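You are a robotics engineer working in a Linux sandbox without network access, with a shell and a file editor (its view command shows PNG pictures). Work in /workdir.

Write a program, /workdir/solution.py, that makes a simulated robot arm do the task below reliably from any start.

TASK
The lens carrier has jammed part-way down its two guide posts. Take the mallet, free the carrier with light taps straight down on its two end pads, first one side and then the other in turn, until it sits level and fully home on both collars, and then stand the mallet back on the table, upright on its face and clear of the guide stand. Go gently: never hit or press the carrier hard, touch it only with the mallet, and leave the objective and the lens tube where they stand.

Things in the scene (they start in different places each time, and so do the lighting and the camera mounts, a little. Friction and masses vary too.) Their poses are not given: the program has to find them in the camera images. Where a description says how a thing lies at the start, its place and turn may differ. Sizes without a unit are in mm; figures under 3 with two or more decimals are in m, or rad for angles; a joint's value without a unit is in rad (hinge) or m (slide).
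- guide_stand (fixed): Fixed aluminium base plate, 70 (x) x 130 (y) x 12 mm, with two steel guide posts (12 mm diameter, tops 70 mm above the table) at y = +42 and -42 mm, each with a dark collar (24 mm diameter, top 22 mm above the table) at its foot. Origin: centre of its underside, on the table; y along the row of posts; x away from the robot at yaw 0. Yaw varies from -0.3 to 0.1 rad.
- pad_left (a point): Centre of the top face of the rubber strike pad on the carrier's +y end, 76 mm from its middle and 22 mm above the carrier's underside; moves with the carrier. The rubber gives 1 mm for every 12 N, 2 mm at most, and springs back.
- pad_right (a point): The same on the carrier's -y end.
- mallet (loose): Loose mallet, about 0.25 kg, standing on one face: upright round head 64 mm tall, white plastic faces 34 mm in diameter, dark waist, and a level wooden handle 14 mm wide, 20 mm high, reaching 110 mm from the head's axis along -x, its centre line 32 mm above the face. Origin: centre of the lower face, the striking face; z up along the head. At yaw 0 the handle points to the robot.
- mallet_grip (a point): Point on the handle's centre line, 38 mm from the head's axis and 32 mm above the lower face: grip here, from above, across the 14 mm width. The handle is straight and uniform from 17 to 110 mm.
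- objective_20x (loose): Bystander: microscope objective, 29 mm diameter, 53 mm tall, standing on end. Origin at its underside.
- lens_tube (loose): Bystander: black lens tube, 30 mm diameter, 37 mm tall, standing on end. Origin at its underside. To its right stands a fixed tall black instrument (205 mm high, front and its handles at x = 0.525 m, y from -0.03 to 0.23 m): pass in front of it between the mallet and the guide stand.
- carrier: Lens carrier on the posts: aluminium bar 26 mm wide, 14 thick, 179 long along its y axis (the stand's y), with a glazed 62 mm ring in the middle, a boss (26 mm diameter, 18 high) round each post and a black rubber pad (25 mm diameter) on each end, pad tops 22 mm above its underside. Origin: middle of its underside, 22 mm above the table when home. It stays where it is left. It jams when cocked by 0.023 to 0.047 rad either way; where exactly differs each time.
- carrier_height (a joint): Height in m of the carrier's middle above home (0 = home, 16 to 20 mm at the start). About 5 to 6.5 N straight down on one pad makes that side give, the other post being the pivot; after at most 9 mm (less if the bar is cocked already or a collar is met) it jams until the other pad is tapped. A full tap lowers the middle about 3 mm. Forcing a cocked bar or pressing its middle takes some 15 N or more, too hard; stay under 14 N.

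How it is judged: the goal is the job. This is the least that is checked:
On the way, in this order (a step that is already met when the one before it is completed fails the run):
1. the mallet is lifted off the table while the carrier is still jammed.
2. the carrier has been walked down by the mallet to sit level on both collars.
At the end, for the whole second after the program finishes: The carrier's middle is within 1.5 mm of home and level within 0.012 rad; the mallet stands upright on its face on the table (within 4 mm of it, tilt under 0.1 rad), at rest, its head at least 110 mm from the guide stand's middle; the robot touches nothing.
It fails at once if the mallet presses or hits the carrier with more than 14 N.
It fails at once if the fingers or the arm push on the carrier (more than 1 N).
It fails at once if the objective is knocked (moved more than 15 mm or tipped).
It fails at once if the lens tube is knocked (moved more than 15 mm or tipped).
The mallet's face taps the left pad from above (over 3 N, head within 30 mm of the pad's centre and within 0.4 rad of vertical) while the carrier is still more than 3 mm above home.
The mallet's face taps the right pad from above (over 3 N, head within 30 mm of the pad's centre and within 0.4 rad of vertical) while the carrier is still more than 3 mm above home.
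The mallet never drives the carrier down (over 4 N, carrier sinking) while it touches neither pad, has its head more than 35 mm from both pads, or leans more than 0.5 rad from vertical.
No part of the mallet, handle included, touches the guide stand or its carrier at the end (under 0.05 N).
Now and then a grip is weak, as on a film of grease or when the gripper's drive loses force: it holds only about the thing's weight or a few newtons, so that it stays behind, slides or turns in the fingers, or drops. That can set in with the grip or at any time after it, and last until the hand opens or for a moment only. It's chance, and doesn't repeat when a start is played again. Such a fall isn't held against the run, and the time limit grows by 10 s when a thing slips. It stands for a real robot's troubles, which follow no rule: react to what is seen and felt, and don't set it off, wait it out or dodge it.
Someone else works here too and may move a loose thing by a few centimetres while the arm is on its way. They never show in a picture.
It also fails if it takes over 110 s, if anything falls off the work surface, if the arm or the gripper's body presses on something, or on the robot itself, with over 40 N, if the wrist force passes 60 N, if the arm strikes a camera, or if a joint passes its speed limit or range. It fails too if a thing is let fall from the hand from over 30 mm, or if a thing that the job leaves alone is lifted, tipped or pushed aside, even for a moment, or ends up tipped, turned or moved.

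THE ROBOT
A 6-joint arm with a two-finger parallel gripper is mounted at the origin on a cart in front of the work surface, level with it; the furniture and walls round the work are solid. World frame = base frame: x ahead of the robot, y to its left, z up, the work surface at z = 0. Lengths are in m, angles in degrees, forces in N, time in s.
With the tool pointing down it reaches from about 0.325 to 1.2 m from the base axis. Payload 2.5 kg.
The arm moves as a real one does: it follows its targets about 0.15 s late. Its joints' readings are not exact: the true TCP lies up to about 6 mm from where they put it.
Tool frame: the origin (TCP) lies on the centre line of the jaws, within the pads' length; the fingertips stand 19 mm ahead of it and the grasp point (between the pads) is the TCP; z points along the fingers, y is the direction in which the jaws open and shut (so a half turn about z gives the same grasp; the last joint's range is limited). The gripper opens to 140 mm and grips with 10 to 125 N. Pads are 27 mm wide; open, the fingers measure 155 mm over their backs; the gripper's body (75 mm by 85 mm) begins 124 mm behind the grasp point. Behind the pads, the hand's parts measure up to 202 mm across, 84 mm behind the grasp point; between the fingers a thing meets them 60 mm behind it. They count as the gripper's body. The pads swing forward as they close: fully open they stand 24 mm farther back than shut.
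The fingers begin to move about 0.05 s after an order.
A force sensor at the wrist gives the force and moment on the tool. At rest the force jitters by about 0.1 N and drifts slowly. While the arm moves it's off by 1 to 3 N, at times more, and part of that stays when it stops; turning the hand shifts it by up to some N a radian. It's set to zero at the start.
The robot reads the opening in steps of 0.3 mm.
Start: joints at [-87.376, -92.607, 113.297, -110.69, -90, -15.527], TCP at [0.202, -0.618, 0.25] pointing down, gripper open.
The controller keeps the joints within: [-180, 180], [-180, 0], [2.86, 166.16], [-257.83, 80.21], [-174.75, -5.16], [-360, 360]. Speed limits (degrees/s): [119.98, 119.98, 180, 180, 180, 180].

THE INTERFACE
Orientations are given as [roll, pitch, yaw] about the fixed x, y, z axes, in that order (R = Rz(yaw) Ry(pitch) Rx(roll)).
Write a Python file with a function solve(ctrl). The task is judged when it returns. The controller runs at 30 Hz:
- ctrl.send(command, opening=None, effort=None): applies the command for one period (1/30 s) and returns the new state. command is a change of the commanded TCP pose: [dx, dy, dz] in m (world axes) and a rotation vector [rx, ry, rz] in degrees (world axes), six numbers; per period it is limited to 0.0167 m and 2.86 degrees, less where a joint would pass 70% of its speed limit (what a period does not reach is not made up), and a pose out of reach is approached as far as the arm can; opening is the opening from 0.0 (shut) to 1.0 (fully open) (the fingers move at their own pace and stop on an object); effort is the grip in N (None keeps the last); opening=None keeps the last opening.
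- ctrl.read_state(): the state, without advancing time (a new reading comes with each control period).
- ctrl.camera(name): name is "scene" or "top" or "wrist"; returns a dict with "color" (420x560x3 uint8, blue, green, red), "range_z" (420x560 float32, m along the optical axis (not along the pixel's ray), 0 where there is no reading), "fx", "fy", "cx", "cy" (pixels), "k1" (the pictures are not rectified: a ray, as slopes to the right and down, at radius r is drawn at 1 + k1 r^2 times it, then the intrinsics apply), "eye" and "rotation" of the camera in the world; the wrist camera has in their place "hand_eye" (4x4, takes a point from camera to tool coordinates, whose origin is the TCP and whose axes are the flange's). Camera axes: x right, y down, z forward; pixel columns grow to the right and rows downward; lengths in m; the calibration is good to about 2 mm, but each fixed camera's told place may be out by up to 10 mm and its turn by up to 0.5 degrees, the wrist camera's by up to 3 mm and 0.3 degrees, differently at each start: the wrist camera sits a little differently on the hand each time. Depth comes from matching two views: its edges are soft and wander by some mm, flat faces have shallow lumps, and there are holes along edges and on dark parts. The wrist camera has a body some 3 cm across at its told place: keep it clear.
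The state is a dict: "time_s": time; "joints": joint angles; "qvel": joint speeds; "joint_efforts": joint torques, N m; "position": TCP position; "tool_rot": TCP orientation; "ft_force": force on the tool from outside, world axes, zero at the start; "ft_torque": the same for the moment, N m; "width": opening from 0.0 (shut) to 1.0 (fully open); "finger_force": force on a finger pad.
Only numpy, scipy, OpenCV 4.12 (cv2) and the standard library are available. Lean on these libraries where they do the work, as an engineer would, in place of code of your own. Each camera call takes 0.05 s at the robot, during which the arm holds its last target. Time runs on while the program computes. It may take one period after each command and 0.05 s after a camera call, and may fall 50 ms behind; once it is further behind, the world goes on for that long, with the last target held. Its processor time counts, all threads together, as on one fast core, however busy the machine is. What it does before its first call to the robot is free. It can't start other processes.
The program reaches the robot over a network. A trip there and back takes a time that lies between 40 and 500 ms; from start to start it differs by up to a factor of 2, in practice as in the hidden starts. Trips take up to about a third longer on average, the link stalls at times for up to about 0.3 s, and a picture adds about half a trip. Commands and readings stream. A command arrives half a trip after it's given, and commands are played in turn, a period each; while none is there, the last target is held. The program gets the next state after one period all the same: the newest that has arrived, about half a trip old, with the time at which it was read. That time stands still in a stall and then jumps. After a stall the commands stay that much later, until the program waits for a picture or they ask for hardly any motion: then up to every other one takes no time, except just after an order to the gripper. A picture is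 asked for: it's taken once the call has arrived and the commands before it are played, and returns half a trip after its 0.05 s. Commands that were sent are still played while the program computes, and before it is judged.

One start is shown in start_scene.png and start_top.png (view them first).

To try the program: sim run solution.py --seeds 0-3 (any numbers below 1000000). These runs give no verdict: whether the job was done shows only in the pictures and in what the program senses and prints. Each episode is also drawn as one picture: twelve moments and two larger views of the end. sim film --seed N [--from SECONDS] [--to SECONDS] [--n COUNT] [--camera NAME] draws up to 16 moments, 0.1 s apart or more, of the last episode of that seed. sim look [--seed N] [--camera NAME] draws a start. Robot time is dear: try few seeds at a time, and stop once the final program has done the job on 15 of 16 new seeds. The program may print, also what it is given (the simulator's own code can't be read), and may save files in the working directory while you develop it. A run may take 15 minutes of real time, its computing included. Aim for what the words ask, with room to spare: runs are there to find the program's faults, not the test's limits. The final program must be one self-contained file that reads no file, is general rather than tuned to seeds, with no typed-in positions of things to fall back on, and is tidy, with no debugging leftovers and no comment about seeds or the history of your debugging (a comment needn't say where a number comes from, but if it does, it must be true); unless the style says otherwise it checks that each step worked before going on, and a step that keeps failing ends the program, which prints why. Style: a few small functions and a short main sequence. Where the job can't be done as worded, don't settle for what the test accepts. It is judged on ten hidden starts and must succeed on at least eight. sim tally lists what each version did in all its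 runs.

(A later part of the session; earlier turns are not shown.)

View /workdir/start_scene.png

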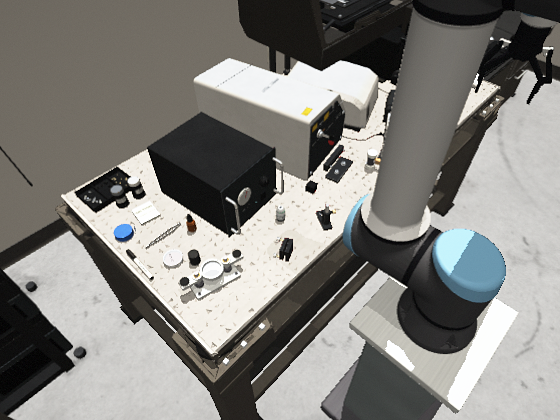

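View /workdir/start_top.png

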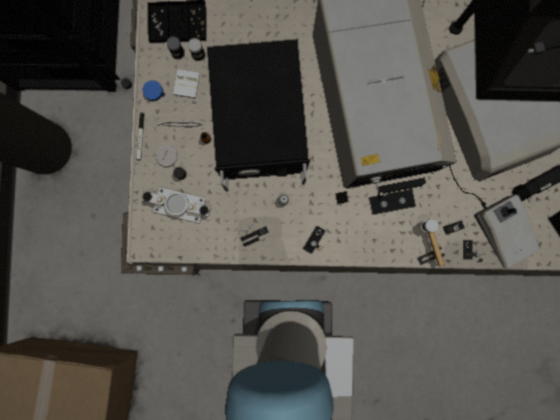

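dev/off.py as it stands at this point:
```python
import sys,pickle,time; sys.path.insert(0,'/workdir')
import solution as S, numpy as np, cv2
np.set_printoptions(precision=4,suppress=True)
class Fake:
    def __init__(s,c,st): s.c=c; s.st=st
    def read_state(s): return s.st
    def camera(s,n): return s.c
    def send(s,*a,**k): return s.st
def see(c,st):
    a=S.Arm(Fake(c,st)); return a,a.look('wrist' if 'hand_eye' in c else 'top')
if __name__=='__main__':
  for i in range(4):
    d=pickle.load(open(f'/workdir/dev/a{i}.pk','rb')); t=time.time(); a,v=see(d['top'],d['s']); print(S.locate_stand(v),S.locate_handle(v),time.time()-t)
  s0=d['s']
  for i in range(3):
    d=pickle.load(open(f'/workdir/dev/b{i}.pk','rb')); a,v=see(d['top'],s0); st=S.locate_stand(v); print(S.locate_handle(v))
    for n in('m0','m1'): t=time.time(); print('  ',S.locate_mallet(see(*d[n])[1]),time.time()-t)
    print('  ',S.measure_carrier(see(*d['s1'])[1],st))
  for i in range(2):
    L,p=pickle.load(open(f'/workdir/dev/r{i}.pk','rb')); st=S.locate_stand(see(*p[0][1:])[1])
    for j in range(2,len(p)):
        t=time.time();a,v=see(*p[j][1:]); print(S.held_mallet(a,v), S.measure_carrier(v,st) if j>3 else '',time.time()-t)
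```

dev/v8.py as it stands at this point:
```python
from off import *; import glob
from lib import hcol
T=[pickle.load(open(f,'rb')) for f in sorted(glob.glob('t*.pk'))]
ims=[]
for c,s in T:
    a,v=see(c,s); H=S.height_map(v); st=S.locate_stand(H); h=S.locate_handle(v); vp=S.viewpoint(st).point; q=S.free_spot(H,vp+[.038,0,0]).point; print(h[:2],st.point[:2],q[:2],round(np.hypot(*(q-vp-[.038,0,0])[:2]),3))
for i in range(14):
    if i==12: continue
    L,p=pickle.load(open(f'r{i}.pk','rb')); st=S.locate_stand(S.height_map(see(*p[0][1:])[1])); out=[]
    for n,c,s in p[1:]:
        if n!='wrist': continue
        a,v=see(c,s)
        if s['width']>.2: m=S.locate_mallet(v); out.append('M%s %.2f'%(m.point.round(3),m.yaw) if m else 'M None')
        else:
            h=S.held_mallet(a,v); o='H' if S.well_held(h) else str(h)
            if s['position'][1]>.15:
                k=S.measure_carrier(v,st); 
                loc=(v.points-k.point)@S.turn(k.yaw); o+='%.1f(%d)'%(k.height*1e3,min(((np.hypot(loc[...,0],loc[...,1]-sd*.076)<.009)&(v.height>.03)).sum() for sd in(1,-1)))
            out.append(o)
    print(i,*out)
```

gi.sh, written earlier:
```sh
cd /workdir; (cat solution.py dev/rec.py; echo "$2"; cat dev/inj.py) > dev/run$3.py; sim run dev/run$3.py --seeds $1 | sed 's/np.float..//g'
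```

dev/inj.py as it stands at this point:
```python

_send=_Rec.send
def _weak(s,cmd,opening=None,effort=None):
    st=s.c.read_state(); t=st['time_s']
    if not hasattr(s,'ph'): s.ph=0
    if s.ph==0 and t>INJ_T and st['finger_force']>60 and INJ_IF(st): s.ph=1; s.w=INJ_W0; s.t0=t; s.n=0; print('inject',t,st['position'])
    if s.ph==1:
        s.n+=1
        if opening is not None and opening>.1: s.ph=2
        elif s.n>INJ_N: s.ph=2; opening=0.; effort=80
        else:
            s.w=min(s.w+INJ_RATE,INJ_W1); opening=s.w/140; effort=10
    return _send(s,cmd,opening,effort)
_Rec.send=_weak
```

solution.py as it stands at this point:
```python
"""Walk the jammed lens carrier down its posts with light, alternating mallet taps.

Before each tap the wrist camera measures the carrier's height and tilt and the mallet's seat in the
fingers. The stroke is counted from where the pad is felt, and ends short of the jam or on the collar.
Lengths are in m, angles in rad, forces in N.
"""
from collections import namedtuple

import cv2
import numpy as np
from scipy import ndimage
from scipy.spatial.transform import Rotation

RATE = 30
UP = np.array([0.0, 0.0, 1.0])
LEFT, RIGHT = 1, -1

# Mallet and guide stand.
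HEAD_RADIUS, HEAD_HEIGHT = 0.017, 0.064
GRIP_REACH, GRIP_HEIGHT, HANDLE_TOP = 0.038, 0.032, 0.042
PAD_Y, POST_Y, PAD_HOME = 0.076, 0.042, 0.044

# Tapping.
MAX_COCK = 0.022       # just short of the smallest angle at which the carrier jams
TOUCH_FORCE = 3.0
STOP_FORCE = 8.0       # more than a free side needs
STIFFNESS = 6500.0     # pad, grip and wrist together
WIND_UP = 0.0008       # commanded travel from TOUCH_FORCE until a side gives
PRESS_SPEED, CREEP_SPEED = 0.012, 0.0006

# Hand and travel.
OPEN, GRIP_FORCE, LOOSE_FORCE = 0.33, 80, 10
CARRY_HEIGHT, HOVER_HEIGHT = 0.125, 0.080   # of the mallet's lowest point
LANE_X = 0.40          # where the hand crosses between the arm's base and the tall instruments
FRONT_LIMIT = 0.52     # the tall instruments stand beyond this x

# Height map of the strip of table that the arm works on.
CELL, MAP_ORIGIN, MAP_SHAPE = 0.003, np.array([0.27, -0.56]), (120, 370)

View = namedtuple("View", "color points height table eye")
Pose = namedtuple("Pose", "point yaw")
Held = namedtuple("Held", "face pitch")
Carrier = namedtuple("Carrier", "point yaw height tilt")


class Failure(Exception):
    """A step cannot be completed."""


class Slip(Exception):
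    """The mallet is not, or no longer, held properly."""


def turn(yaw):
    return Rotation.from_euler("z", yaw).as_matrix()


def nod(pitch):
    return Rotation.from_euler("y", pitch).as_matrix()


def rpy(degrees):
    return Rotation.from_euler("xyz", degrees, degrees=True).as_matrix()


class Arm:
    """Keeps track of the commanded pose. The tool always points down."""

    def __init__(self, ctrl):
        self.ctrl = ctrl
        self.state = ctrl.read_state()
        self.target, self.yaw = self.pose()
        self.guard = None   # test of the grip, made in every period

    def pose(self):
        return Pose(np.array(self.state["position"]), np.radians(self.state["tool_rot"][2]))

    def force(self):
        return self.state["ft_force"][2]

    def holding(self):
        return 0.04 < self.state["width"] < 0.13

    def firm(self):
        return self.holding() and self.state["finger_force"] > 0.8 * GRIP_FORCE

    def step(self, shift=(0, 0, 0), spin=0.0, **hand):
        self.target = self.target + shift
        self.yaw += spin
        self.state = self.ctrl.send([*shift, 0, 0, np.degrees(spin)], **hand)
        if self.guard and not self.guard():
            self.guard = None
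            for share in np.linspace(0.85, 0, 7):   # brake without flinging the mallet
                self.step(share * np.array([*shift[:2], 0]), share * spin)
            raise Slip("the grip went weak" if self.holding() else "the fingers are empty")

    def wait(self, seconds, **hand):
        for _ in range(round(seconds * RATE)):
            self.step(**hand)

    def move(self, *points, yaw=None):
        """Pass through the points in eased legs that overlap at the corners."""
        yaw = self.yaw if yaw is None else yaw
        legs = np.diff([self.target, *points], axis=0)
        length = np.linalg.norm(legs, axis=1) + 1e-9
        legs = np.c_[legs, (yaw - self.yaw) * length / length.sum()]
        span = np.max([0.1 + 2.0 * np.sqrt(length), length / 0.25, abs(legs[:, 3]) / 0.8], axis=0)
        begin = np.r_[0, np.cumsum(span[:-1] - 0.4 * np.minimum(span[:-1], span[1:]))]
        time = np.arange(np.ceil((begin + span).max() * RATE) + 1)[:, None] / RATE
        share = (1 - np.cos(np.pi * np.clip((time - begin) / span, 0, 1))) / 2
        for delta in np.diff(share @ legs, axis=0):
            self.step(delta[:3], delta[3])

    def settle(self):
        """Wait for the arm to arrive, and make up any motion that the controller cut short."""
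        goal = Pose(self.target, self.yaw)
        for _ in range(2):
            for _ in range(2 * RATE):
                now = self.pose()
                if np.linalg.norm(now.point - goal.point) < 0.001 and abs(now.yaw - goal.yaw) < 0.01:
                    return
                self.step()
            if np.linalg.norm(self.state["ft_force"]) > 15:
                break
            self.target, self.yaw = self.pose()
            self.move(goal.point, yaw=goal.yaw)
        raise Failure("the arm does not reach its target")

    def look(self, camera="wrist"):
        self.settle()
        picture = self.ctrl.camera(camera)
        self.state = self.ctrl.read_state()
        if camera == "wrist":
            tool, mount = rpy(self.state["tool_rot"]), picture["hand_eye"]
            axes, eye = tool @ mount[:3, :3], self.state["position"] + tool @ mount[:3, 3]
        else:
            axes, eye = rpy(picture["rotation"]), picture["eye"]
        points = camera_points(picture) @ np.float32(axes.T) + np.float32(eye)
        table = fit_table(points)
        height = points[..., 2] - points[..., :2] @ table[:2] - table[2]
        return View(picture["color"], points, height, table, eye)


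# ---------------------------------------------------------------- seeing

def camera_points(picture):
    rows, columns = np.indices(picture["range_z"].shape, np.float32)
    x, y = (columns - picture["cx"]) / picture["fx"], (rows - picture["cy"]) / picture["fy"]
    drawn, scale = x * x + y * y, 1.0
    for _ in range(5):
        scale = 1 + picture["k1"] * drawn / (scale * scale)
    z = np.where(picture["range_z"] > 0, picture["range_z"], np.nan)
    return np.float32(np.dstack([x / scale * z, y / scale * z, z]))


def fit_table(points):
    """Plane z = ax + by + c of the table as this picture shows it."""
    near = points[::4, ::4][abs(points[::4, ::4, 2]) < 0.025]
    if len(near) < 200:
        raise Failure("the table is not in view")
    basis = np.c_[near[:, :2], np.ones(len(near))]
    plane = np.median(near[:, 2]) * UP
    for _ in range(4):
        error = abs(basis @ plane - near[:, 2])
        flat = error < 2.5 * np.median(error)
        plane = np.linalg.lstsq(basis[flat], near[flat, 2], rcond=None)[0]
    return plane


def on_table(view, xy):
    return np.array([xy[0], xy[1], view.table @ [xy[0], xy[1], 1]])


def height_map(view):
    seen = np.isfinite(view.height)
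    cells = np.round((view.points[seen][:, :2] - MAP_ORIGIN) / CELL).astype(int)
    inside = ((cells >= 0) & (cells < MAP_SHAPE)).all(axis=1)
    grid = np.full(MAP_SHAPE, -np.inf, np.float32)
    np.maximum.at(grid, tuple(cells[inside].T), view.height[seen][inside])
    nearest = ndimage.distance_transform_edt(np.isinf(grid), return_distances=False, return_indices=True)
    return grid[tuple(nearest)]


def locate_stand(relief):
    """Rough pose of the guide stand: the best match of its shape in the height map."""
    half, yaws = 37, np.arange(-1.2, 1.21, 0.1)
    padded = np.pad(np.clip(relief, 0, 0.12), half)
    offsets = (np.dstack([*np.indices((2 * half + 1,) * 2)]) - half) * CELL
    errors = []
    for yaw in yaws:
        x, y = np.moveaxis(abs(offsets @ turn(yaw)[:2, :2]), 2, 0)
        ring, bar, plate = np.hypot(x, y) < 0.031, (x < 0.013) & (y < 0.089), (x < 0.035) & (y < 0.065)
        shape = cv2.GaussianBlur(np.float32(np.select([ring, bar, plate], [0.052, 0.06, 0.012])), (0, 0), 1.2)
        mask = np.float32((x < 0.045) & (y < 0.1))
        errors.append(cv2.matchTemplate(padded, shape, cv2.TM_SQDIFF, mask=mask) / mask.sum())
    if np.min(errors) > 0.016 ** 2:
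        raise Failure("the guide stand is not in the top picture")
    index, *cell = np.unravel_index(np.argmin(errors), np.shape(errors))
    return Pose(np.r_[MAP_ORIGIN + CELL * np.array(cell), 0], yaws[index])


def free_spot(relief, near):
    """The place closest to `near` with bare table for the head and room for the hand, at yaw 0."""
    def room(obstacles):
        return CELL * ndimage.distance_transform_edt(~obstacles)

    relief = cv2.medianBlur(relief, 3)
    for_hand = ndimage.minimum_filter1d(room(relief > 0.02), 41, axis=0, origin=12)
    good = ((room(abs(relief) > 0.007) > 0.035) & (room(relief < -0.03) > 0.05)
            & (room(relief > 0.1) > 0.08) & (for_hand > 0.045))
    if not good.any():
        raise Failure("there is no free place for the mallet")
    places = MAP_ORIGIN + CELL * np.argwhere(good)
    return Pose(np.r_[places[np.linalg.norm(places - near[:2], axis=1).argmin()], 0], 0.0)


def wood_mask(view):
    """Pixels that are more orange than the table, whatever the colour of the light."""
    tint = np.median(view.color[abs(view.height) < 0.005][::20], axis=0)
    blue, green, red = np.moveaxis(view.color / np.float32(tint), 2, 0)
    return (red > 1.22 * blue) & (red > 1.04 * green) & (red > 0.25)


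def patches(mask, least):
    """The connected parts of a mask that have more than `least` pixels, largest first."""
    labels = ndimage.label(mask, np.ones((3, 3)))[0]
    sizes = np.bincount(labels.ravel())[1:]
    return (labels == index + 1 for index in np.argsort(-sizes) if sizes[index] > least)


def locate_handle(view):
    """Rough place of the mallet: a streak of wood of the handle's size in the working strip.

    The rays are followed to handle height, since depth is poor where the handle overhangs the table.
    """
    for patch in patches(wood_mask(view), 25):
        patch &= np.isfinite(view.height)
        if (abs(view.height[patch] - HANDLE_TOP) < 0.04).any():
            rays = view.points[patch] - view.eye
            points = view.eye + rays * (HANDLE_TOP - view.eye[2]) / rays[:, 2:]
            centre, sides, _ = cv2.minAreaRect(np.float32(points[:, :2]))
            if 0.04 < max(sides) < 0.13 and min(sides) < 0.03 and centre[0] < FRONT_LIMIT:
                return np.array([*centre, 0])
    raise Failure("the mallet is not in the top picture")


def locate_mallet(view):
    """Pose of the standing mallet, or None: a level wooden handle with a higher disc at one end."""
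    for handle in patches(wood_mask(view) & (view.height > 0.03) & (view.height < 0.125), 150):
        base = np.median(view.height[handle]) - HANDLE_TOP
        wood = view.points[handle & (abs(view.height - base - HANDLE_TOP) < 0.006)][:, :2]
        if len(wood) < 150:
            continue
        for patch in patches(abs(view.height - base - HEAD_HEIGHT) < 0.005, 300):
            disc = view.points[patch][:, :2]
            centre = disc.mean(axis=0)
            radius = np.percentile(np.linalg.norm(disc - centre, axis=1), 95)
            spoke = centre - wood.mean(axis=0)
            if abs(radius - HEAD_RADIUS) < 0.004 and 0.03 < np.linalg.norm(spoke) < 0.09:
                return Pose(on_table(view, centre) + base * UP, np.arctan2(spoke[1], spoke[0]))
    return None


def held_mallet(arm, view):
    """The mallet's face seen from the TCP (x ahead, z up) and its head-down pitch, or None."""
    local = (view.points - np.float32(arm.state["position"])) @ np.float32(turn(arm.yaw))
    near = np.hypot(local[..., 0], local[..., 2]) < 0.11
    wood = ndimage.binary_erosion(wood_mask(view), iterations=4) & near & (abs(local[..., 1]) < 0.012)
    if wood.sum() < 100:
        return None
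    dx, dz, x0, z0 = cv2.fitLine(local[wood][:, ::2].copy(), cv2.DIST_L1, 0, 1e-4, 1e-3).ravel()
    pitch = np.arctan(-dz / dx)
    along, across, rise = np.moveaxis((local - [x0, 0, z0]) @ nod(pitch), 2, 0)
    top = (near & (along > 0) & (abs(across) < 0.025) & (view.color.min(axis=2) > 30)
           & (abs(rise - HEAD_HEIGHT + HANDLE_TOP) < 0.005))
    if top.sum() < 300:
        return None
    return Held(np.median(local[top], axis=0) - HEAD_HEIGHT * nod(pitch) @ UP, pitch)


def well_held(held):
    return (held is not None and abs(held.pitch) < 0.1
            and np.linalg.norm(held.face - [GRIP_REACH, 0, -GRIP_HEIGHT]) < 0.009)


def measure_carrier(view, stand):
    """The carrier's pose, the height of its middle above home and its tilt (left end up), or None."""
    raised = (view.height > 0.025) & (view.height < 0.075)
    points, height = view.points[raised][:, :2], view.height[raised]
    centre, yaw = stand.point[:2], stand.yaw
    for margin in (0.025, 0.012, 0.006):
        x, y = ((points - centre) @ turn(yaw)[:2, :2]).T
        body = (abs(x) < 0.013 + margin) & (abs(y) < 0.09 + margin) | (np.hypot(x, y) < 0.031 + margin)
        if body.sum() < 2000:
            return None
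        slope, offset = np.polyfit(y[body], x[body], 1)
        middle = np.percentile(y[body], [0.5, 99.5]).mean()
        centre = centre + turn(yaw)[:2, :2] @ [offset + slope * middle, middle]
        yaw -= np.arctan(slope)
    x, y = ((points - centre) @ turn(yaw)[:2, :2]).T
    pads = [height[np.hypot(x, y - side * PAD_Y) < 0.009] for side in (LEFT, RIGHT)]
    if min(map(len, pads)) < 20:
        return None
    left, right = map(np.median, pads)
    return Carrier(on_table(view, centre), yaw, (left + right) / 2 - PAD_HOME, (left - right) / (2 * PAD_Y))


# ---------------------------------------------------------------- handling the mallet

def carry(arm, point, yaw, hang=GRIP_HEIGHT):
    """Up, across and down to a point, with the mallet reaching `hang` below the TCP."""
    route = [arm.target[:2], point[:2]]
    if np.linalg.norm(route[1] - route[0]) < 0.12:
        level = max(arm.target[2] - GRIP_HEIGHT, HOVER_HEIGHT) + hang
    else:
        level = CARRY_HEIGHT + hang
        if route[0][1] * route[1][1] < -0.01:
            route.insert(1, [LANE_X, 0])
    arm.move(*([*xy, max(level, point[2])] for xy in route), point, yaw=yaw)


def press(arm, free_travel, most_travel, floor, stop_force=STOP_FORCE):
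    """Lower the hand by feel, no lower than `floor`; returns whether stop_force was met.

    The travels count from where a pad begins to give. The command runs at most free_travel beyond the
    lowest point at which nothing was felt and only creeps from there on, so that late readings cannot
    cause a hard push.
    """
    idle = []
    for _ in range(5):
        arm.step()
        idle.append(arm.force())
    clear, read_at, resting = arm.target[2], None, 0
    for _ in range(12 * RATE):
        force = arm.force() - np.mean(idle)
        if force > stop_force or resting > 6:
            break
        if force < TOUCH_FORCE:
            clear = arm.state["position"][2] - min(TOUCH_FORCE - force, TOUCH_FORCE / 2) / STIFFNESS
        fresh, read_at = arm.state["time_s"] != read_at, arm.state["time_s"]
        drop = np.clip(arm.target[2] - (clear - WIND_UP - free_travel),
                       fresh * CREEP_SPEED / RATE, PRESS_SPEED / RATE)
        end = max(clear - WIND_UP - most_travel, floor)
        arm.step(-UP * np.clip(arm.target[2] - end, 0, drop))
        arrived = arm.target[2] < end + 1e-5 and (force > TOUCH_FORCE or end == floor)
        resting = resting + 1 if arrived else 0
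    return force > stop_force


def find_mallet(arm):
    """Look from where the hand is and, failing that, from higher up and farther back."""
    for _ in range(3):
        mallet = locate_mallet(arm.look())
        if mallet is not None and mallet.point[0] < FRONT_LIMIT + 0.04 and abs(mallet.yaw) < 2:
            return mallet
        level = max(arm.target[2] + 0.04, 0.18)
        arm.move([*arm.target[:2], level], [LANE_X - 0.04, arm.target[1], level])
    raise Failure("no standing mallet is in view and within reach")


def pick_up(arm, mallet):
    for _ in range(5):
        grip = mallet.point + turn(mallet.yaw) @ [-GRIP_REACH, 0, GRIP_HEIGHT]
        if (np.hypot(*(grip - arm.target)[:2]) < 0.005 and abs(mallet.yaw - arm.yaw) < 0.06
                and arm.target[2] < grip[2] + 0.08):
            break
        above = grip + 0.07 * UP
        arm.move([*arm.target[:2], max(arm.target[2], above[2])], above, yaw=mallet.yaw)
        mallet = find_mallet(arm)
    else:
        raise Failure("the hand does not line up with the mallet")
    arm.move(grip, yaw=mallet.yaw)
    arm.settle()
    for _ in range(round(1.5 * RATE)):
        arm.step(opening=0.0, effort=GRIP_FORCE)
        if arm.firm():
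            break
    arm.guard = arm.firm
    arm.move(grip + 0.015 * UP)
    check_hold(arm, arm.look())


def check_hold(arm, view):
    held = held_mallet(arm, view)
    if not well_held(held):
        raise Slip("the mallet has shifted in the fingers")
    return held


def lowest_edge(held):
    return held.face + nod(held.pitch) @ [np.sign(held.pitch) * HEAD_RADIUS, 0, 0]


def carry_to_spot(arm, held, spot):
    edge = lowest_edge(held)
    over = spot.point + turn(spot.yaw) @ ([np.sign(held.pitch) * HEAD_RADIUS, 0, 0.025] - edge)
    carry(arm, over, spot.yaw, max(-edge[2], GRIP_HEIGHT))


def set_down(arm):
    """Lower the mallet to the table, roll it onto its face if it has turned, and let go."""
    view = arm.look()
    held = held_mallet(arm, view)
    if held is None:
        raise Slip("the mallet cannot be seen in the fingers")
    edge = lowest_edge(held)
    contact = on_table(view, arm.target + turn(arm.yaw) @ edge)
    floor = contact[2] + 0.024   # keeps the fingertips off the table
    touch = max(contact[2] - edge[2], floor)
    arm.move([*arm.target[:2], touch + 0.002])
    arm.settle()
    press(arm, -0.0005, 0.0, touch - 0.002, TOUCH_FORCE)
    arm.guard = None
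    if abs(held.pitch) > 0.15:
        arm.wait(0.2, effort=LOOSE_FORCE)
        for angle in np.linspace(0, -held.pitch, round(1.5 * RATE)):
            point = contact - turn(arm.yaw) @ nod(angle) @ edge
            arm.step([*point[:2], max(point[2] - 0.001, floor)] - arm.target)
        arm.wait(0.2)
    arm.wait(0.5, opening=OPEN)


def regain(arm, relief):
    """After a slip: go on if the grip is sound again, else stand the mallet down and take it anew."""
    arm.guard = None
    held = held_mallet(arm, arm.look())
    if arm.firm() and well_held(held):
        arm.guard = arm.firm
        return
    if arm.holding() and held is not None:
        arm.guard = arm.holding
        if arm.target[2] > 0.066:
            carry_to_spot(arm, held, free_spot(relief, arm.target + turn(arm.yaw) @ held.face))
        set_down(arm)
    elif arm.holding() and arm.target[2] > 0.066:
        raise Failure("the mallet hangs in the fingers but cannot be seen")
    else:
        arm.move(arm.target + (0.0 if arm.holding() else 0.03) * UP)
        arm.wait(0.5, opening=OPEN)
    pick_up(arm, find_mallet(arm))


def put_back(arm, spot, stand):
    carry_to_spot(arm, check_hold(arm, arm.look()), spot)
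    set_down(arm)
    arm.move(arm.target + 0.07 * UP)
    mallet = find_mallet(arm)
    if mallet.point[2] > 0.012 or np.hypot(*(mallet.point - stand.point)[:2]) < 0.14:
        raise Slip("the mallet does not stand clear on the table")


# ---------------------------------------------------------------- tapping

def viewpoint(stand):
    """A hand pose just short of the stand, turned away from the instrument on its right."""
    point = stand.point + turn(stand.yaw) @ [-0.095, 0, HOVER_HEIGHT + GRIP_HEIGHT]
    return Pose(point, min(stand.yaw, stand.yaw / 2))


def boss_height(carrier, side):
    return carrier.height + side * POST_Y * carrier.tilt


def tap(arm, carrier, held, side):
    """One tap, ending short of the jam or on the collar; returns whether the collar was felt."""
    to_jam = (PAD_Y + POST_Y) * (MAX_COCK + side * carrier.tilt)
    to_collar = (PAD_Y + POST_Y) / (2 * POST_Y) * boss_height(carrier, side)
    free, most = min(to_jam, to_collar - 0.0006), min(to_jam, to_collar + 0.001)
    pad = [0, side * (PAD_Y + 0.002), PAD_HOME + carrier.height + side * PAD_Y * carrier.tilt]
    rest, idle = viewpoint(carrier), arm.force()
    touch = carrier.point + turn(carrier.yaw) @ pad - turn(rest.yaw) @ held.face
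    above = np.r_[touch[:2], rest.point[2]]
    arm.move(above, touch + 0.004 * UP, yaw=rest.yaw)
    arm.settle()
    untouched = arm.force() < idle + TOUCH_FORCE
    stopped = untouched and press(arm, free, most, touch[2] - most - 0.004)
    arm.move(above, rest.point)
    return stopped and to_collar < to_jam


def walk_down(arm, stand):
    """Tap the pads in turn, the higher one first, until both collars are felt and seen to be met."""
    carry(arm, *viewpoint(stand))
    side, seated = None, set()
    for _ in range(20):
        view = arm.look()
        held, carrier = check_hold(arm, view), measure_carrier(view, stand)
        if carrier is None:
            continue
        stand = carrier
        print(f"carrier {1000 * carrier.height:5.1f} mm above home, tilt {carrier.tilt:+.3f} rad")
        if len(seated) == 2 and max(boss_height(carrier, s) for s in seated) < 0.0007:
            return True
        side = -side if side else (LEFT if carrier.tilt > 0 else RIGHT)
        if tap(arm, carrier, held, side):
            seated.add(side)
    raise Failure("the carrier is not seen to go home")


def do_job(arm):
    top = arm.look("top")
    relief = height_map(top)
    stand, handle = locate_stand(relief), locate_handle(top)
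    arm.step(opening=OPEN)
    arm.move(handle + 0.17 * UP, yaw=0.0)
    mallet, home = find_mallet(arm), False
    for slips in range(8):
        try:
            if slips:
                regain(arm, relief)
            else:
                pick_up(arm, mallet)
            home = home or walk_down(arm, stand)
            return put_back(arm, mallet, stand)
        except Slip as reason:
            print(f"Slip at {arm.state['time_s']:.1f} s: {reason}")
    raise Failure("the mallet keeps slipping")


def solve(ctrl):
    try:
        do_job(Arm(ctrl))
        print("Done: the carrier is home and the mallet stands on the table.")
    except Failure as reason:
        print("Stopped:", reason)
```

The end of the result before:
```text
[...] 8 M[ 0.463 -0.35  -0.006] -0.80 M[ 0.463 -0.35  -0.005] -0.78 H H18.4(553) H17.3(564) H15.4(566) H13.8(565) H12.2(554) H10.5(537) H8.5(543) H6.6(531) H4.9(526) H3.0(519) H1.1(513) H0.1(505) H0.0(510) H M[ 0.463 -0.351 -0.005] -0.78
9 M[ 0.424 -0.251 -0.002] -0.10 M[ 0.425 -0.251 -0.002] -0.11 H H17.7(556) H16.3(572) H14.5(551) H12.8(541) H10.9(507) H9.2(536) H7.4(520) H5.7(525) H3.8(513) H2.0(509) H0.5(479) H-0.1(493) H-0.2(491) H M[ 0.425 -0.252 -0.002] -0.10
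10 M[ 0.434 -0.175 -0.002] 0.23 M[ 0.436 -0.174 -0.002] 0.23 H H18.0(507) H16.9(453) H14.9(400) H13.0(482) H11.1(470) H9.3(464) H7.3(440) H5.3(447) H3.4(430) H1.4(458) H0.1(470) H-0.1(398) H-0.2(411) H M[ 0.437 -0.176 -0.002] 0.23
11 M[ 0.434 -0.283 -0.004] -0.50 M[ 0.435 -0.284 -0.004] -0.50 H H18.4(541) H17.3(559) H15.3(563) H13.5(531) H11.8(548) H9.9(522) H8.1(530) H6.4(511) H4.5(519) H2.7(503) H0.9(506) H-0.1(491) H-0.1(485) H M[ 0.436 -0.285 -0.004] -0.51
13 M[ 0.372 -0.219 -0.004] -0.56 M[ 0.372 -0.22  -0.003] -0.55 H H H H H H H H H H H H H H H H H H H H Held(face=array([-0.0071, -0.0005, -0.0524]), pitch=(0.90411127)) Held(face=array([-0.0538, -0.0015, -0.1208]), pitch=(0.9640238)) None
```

```bash
cd /workdir; python3 - <<'E'
s=open('solution.py').read()
s=s.replace('''    if not good.any():
        raise Failure("there is no free place for the mallet")
    places = MAP_ORIGIN + CELL * np.argwhere(good)
''','''    places = MAP_ORIGIN + CELL * np.argwhere(good)
    places = places[places[:, 0] < FRONT_LIMIT]
    if len(places) == 0:
        raise Failure("there is no free place for the mallet")
''')
open('solution.py','w').write(s)
s=open('dev/inj.py').read()
s=s.replace("    if s.ph==1:","    if t>INJ_END: raise Failure('dev end')\n    if s.ph==1:")
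open('dev/inj.py','w').write(s)
E
C="INJ_W0=13.84;INJ_W1=13.87;INJ_RATE=.005;INJ_END=34;"
bash dev/gi.sh 45 "$C INJ_T=13;INJ_N=9999;INJ_IF=lambda s:s['position'][2]>.105" a
bash dev/gi.sh 46 "$C INJ_T=8;INJ_N=12;INJ_IF=lambda s:s['position'][1]>-.1" b
bash dev/gi.sh 47 "$C INJ_T=12;INJ_N=9999;INJ_IF=lambda s:s['ft_force'][2]>1.5" c
```

```text
seed 45: ran (15.12 s, 0.23 s of it while the program computed)
  peaks (forces smoothed over 0.04 s; joint_speed as a share of its limit): {'wrist_N': 6.47, 'joint_speed': 0.49}
  printed:
    carrier  18.5 mm above home, tilt +0.001 rad
    inject 13.0083 [0.42571724 0.34633081 0.10696599]
    Slip at 13.5 s: the grip went weak
    Stopped: the mallet hangs in the fingers but cannot be seen
    peaks z/total 6.7/7.6
    weak [((13.3), (13.5), 3)]
    log 14
seed 45 drawn, picture: /workdir/pics/film_46_45.png
1 run
seed 46: ran (10.93 s, 0.24 s of it while the program computed)
  peaks (forces smoothed over 0.04 s; joint_speed as a share of its limit): {'wrist_N': 7.89, 'joint_speed': 0.51}
  printed:
    inject 8.0083 [ 0.39628901 -0.02822933  0.15686012]
    Slip at 8.7 s: the grip went weak
    Stopped: the mallet hangs in the fingers but cannot be seen
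    peaks z/total
    weak [((8.4), (8.8), 4)]
    log 15
seed 46 drawn, picture: /workdir/pics/film_47_46.png
1 run
seed 47: ran (27.19 s, 0.24 s of it while the program computed)
  peaks (forces smoothed over 0.04 s; joint_speed as a share of its limit): {'wrist_N': 9.27, 'joint_speed': 0.53}
  printed:
    carrier  17.4 mm above home, tilt +0.005 rad
    inject 12.5167 [0.40615113 0.40546552 0.08699086]
    Slip at 13.0 s: the grip went weak
    Stopped: no standing mallet is in view and within reach
    peaks z/total 6.3/7.0 10.5/10.8
    weak [((12.8), (21.2), 4)]
    log 16
seed 47 drawn, picture: /workdir/pics/film_48_47.png
1 run
```

```bash
cd /workdir/dev; python3 - <<'E'
from off import *
ims=[]
for i,js in((14,[-1]),(15,[-1]),(16,[-5,-4,-3,-2,-1])):
    L,p=pickle.load(open(f'r{i}.pk','rb'))
    for j in js:
        a,v=see(*p[j][1:]); print(i,j,p[j][2]['time_s'],p[j][2]['position'],p[j][2]['width'],p[j][2]['finger_force'],S.held_mallet(a,v)); ims.append(p[j][1]['color'])
while len(ims)%3: ims.append(ims[0]*0)
cv2.imwrite('o2.png',np.vstack([np.hstack(ims[i:i+3]) for i in range(0,len(ims),3)]))
E
python3 plot.py 16 12 24
```

View /workdir/dev/o2.png

View /workdir/dev/o1.png

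```text
14 -1 13.7583 [0.3879 0.317  0.1068] 0.09964285714285714 4.5380837470293045 None
15 -1 9.5667 [0.3398 0.3024 0.1527] 0.08967857142857143 77.62912769620016 None
16 -5 13.45 [0.4062 0.4055 0.0848] 0.09964285714285714 2.7483349665999413 Held(face=array([ 0.0389, -0.0007, -0.0316]), pitch=np.float32(0.007238521))
16 -4 16.05 [0.3515 0.2388 0.0571] 0.09964285714285714 4.611877128481865 Held(face=array([-0.0497, -0.0004, -0.0599]), pitch=np.float32(1.5363648))
16 -3 21.85 [0.2269 0.2387 0.046 ] 0.33081428571428567 0.0 None
16 -2 23.9583 [0.36   0.2387 0.18  ] 0.33081428571428567 0.0 None
16 -1 25.1333 [0.36   0.2387 0.22  ] 0.33081428571428567 0.0 None
```

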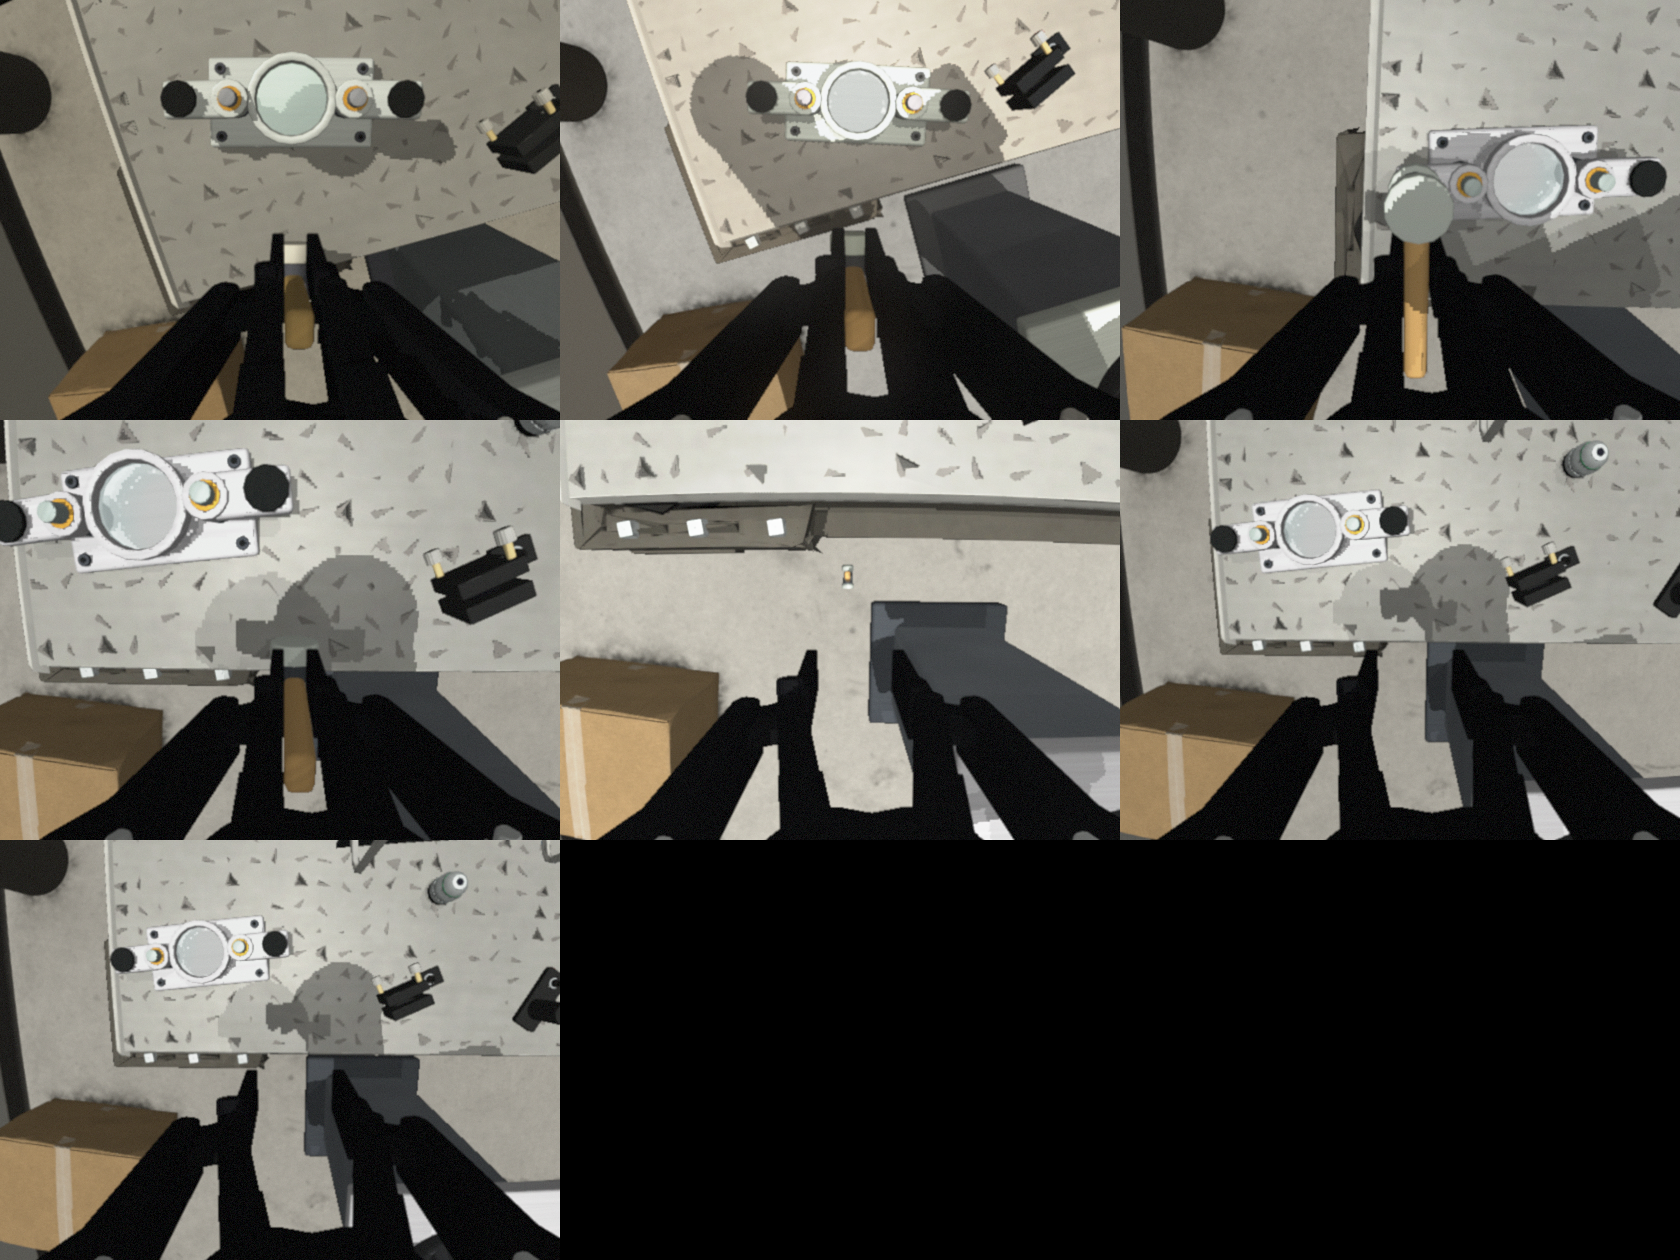

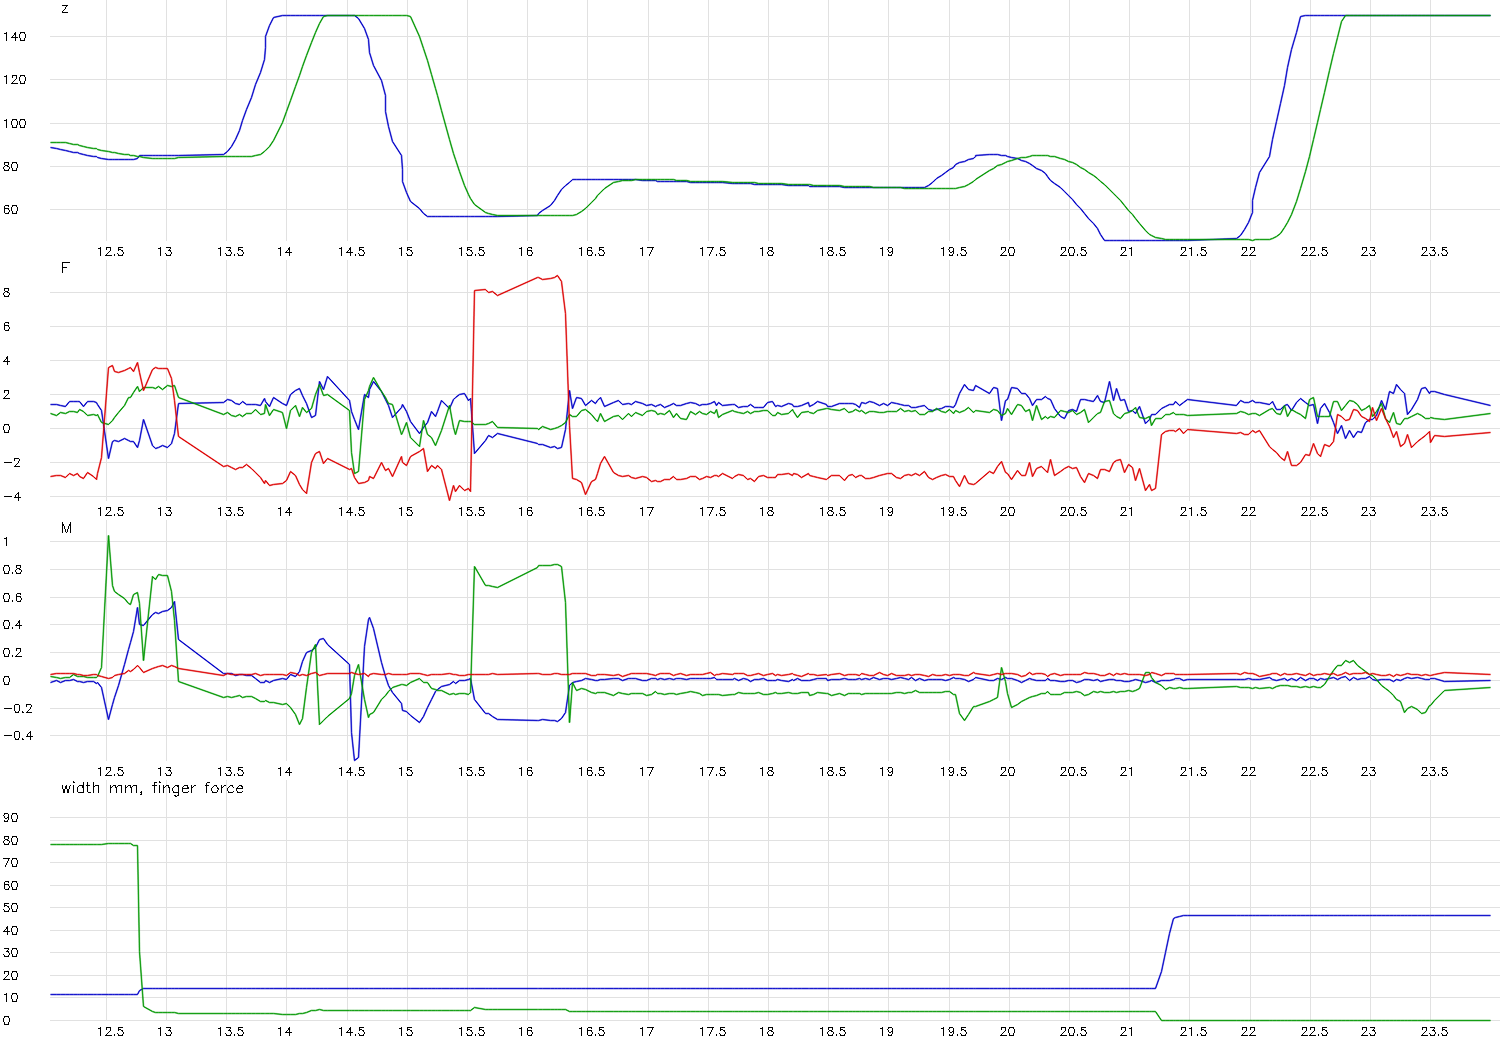

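```bash
cd /workdir; python3 - <<'E'
s=open('solution.py').read()
def sub(a,b,new):
    global s
    i=s.index(a); j=s.index(b,i); s=s[:i]+new+s[j:]
s=s.replace("GRIP_REACH, GRIP_HEIGHT, HANDLE_TOP = 0.038, 0.032, 0.042","GRIP_REACH, GRIP_HEIGHT = 0.038, 0.032\nHANDLE_REACH, HANDLE_TOP = 0.110, 0.042")
sub("def held_mallet","def well_held",'''def held_mallet(arm, view):
    """The mallet's face seen from the TCP (x ahead, z up) and its head-down pitch, or None.

    The handle's top and end give the pose; the head's upper face refines it when it is in view.
    """
    local = (view.points - np.float32(arm.state["position"])) @ np.float32(turn(arm.yaw))
    near = np.hypot(local[..., 0], local[..., 2]) < 0.1
    wood = ndimage.binary_erosion(wood_mask(view), iterations=3) & near & (abs(local[..., 1]) < 0.012)
    if wood.sum() < 100:
        return None
    handle, pitches = local[wood][::3], np.arange(-0.6, 2.1, 0.015)
    along = np.outer(handle[:, 0], np.cos(pitches)) - np.outer(handle[:, 2], np.sin(pitches))
    rise = np.outer(handle[:, 0], np.sin(pitches)) + np.outer(handle[:, 2], np.cos(pitches))
    end, top = np.percentile(along, 3, axis=0), np.percentile(rise, 75, axis=0)
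    best = np.minimum(abs(along - end), abs(rise - top)).mean(axis=0).argmin()
    axes = nod(pitches[best])
    face = axes @ [end[best] + HANDLE_REACH, np.median(handle[:, 1]), top[best] - HANDLE_TOP]
    x, y, z = np.moveaxis((local - np.float32(face)) @ np.float32(axes), 2, 0)
    disc = (np.hypot(x, y) < 0.03) & (abs(z - HEAD_HEIGHT) < 0.005) & (view.color.min(axis=2) > 30)
    if disc.sum() > 1000 and pitches[best] < 0.7:
        face = np.median(local[disc], axis=0) - HEAD_HEIGHT * axes @ UP
    return Held(face, pitches[best])


''')
sub("def free_spot","def wood_mask",'''def free_spot(relief, near):
    """The place closest to `near` with room to roll the mallet upright on bare table, at yaw 0."""
    def room(obstacles, behind=0, ahead=22):
        """Least distance to an obstacle from a row of cells along x."""
        distance, size = CELL * ndimage.distance_transform_edt(~obstacles), behind + 1 + ahead
        return ndimage.minimum_filter1d(distance, size, axis=0, origin=behind - size // 2)

    relief = cv2.medianBlur(relief, 3)
    good = ((room(abs(relief) > 0.007) > 0.03) & (room(relief < -0.03) > 0.05)
            & (room(relief > 0.02, behind=32) > 0.04) & (room(relief > 0.1) > 0.07))
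    if not good.any():
        raise Failure("there is no free place for the mallet")
    places = MAP_ORIGIN + CELL * np.argwhere(good)
    return Pose(np.r_[places[np.linalg.norm(places - near[:2], axis=1).argmin()], 0], 0.0)


''')
sub("def lowest_edge","# ---------------------------------------------------------------- tapping",'''def roll_upright(arm, contact, edge, pitch):
    """Swing the loosely held handle about the face's edge, leaning on it so that it does not skid."""
    path = [contact - turn(arm.yaw) @ nod(-pitch * share) @ edge * (0.98 - 0.03 * share)
            for share in np.linspace(0, 1, 2 * RATE)]
    path = np.maximum(path, [-np.inf, -np.inf, contact[2] + TIP_CLEARANCE])
    arm.wait(0.2, effort=LOOSE_FORCE)
    arm.move(path[0])
    for point in path[1:]:
        arm.step(point - arm.target)
    arm.wait(0.2)


def set_down(arm, spot=None, hang=GRIP_HEIGHT):
    """Stand the mallet on its face, at a spot or right below the hand, and let go."""
    if spot is not None:
        carry(arm, spot.point + turn(spot.yaw) @ [-GRIP_REACH, 0, hang + 0.025], spot.yaw, hang)
    view = arm.look()
    held = held_mallet(arm, view)
    if held is None:
        raise Slip("the mallet cannot be seen in the fingers")
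    axes, rim = turn(arm.yaw), np.array([np.sign(held.pitch) * HEAD_RADIUS, 0, 0])
    edge = held.face + nod(held.pitch) @ rim
    contact = on_table(view, arm.target + axes @ edge if spot is None else spot.point + axes @ rim)
    depth = max(-edge[2] - min(HEAD_HEIGHT * np.cos(held.pitch), 0), TIP_CLEARANCE)
    touch = contact - axes @ [edge[0], edge[1], -depth]
    arm.move([*touch[:2], arm.target[2]], touch + 0.002 * UP)
    arm.settle()
    press(arm, -0.0005, 0.0, touch[2] - 0.002, TOUCH_FORCE)
    arm.guard = None
    if abs(held.pitch) > 0.15:
        roll_upright(arm, contact, edge, held.pitch)
    arm.wait(0.5, opening=OPEN)


def regain(arm, relief):
    """After a slip: go on if the grip is sound again, else stand the mallet down and take it anew."""
    arm.guard = None
    held = held_mallet(arm, arm.look())
    if arm.firm() and well_held(held):
        arm.guard = arm.firm
        return
    aloft = arm.target[2] > GRIP_HEIGHT + 0.02
    if arm.holding() and (aloft or held is not None):
        arm.guard = arm.holding
        set_down(arm, free_spot(relief, arm.target) if aloft else None, FULL_HANG)
    else:
        arm.wait(0.5, opening=OPEN)
    pick_up(arm, find_mallet(arm))


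def put_back(arm, spot, stand):
    set_down(arm, spot)
    arm.move(arm.target + 0.07 * UP)
    mallet = find_mallet(arm)
    if mallet.point[2] > 0.012 or np.hypot(*(mallet.point - stand.point)[:2]) < 0.14:
        raise Slip("the mallet does not stand clear on the table")


''')
s=s.replace("LANE_X = 0.40 ","FULL_HANG = 0.07       # how far below the TCP the mallet reaches when it has swung down\nTIP_CLEARANCE = 0.024  # least height of the TCP above the table\nLANE_X = 0.40 ")
s=s.replace('''    arm.move(above, touch + 0.004 * UP, yaw=rest.yaw)
    arm.settle()
    untouched = arm.force() < idle + TOUCH_FORCE
    stopped = untouched and press(arm, free, most, touch[2] - most - 0.004)
''','''    arm.move(above, touch + 0.004 * UP, yaw=rest.yaw)
    try:
        arm.settle()
        untouched = arm.force() < idle + TOUCH_FORCE
        stopped = untouched and press(arm, free, most, touch[2] - most - 0.004)
    except Slip:
        on_pad = well_held(held_mallet(arm, arm.look()))
        if on_pad and not arm.firm():   # lifted in a weak grip it would swing down or drop
            arm.wait(0.5, opening=OPEN)
        raise
''')
open('solution.py','w').write(s)
E
cd dev; python3 - <<'E' | sed 's/np.float..//g'
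from off import *
for i,js in((14,[-1]),(15,[-1]),(16,[-5,-4,-3]),(13,[-4,-3,-2]),(4,[3,4,5]),(5,[3,4]),(2,[3,4]),(10,[4,5,6]),(7,[4,5,6])):
    L,p=pickle.load(open(f'r{i}.pk','rb'))
    for j in js:
        a,v=see(*p[j][1:]); t=time.time(); h=S.held_mallet(a,v); t=time.time()-t
        print(i,j,h and (h.face.round(4),round(h.pitch,3),'grip in mallet',(-h.face@S.nod(h.pitch)).round(4)),round(t,3))
E
python3 v8.py | head -24
```

```text
14 -1 (array([-0.0698, -0.0003, -0.0494]), (1.785), 'grip in mallet', array([-0.0631,  0.0003,  0.0577])) 0.024
15 -1 (array([-0.0607, -0.0004, -0.0453]), (1.725), 'grip in mallet', array([-0.054 ,  0.0004,  0.053 ])) 0.023
16 -5 (array([ 0.0385, -0.0007, -0.0316]), (0.015), 'grip in mallet', array([-0.0389,  0.0007,  0.031 ])) 0.022
16 -4 (array([-0.0502, -0.0004, -0.0455]), (1.56), 'grip in mallet', array([-0.0449,  0.0004,  0.0507])) 0.022
16 -3 None 0.008
13 -4 (array([ 0.0383, -0.0008, -0.032 ]), (0.015), 'grip in mallet', array([-0.0388,  0.0008,  0.0314])) 0.024
13 -3 (array([-0.0045, -0.0011, -0.0558]), (0.915), 'grip in mallet', array([-0.0414,  0.0011,  0.0376])) 0.028
13 -2 (array([-0.0525, -0.0012, -0.1208]), (0.96), 'grip in mallet', array([-0.0689,  0.0012,  0.1123])) 0.024
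4 3 (array([ 0.0363, -0.0006, -0.0362]), (0.06), 'grip in mallet', array([-0.0384,  0.0006,  0.034 ])) 0.024
4 4 (array([ 0.0364, -0.0006, -0.0362]), (0.06), 'grip in mallet', array([-0.0386,  0.0006,  0.034 ])) 0.025
4 5 (array([ 0.0363, -0.0005, -0.0363]), (0.06), 'grip in mallet', array([-0.0384,  0.0005,  0.034 ])) 0.026
5 3 (array([ 0.0377, -0.0025, -0.0389]), (0.06), 'grip in mallet', array([-0.04  ,  0.0025,  0.0366])) 0.024
5 4 (array([ 0.0377, -0.0023, -0.0389]), (0.06), 'grip in mallet', array([-0.0399,  0.0023,  0.0366])) 0.026
2 3 (array([ 0.0386, -0.0017, -0.0468]), (0.015), 'grip in mallet', array([-0.0393,  0.0017,  0.0462])) 0.025
2 4 None 0.009
10 4 (array([ 0.0385, -0.0013, -0.0329]), (0.015), 'grip in mallet', array([-0.039 ,  0.0013,  0.0324])) 0.022
10 5 (array([ 0.0384, -0.0014, -0.0329]), (0.015), 'grip in mallet', array([-0.0389,  0.0014,  0.0323])) 0.024
10 6 (array([ 0.0386, -0.0013, -0.0329]), (0.015), 'grip in mallet', array([-0.039 ,  0.0013,  0.0323])) 0.025
7 4 (array([ 0.0386,  0.0015, -0.0326]), (0.015), 'grip in mallet', array([-0.0391, -0.0015,  0.032 ])) 0.023
7 5 (array([ 0.0387,  0.0015, -0.0326]), (0.015), 'grip in mallet', array([-0.0391, -0.0015,  0.0321])) 0.023
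7 6 (array([ 0.0386,  0.0015, -0.0326]), (0.015), 'grip in mallet', array([-0.0391, -0.0015,  0.032 ])) 0.023
[ 0.3378 -0.2289] [0.411 0.265] [ 0.384 -0.119] 0.413
[ 0.3454 -0.2004] [0.396 0.319] [0.378 0.19 ] 0.169
[ 0.3418 -0.2764] [0.501 0.331] [0.411 0.412] 0.057
[ 0.3778 -0.3299] [0.426 0.349] [0.381 0.22 ] 0.148
[ 0.3871 -0.2517] [0.525 0.364] [0.405 0.316] 0.07
[ 0.3382 -0.2643] [0.519 0.349] [0.387 0.379] 0.081
[ 0.3609 -0.2782] [0.474 0.325] [0.384 0.229] 0.077
[ 0.3235 -0.2613] [0.501 0.325] [0.375 0.4  ] 0.102
[ 0.3652 -0.2624] [0.492 0.283] [0.381 0.364] 0.079
[ 0.3719 -0.1826] [0.519 0.355] [0.39  0.397] 0.078
[ 0.3863 -0.1099] [0.531 0.31 ] [0.405 0.361] 0.077
[ 0.39   -0.2912] [0.48  0.253] [0.396 0.343] 0.063
[ 0.3682 -0.1953] [0.444 0.313] [0.39  0.181] 0.151
[ 0.3564 -0.2506] [0.411 0.373] [0.39  0.244] 0.16
[ 0.3488 -0.2486] [0.441 0.37 ] [0.387 0.238] 0.123
[ 0.3421 -0.2062] [0.522 0.382] [0.396 0.34 ] 0.081
[ 0.3679 -0.2288] [0.498 0.307] [ 0.39  -0.131] 0.422
[ 0.3902 -0.1903] [0.444 0.331] [0.396 0.199] 0.132
[ 0.3824 -0.1699] [0.393 0.277] [ 0.381 -0.242] 0.521
[ 0.3727 -0.1633] [0.483 0.334] [0.387 0.208] 0.132
[ 0.392  -0.3288] [0.399 0.304] [ 0.39  -0.116] 0.413
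[ 0.3853 -0.3393] [0.465 0.358] [0.39  0.226] 0.133
[ 0.3198 -0.2576] [0.513 0.376] [0.393 0.274] 0.128
[ 0.3464 -0.22  ] [0.486 0.361] [0.396 0.241] 0.115
```

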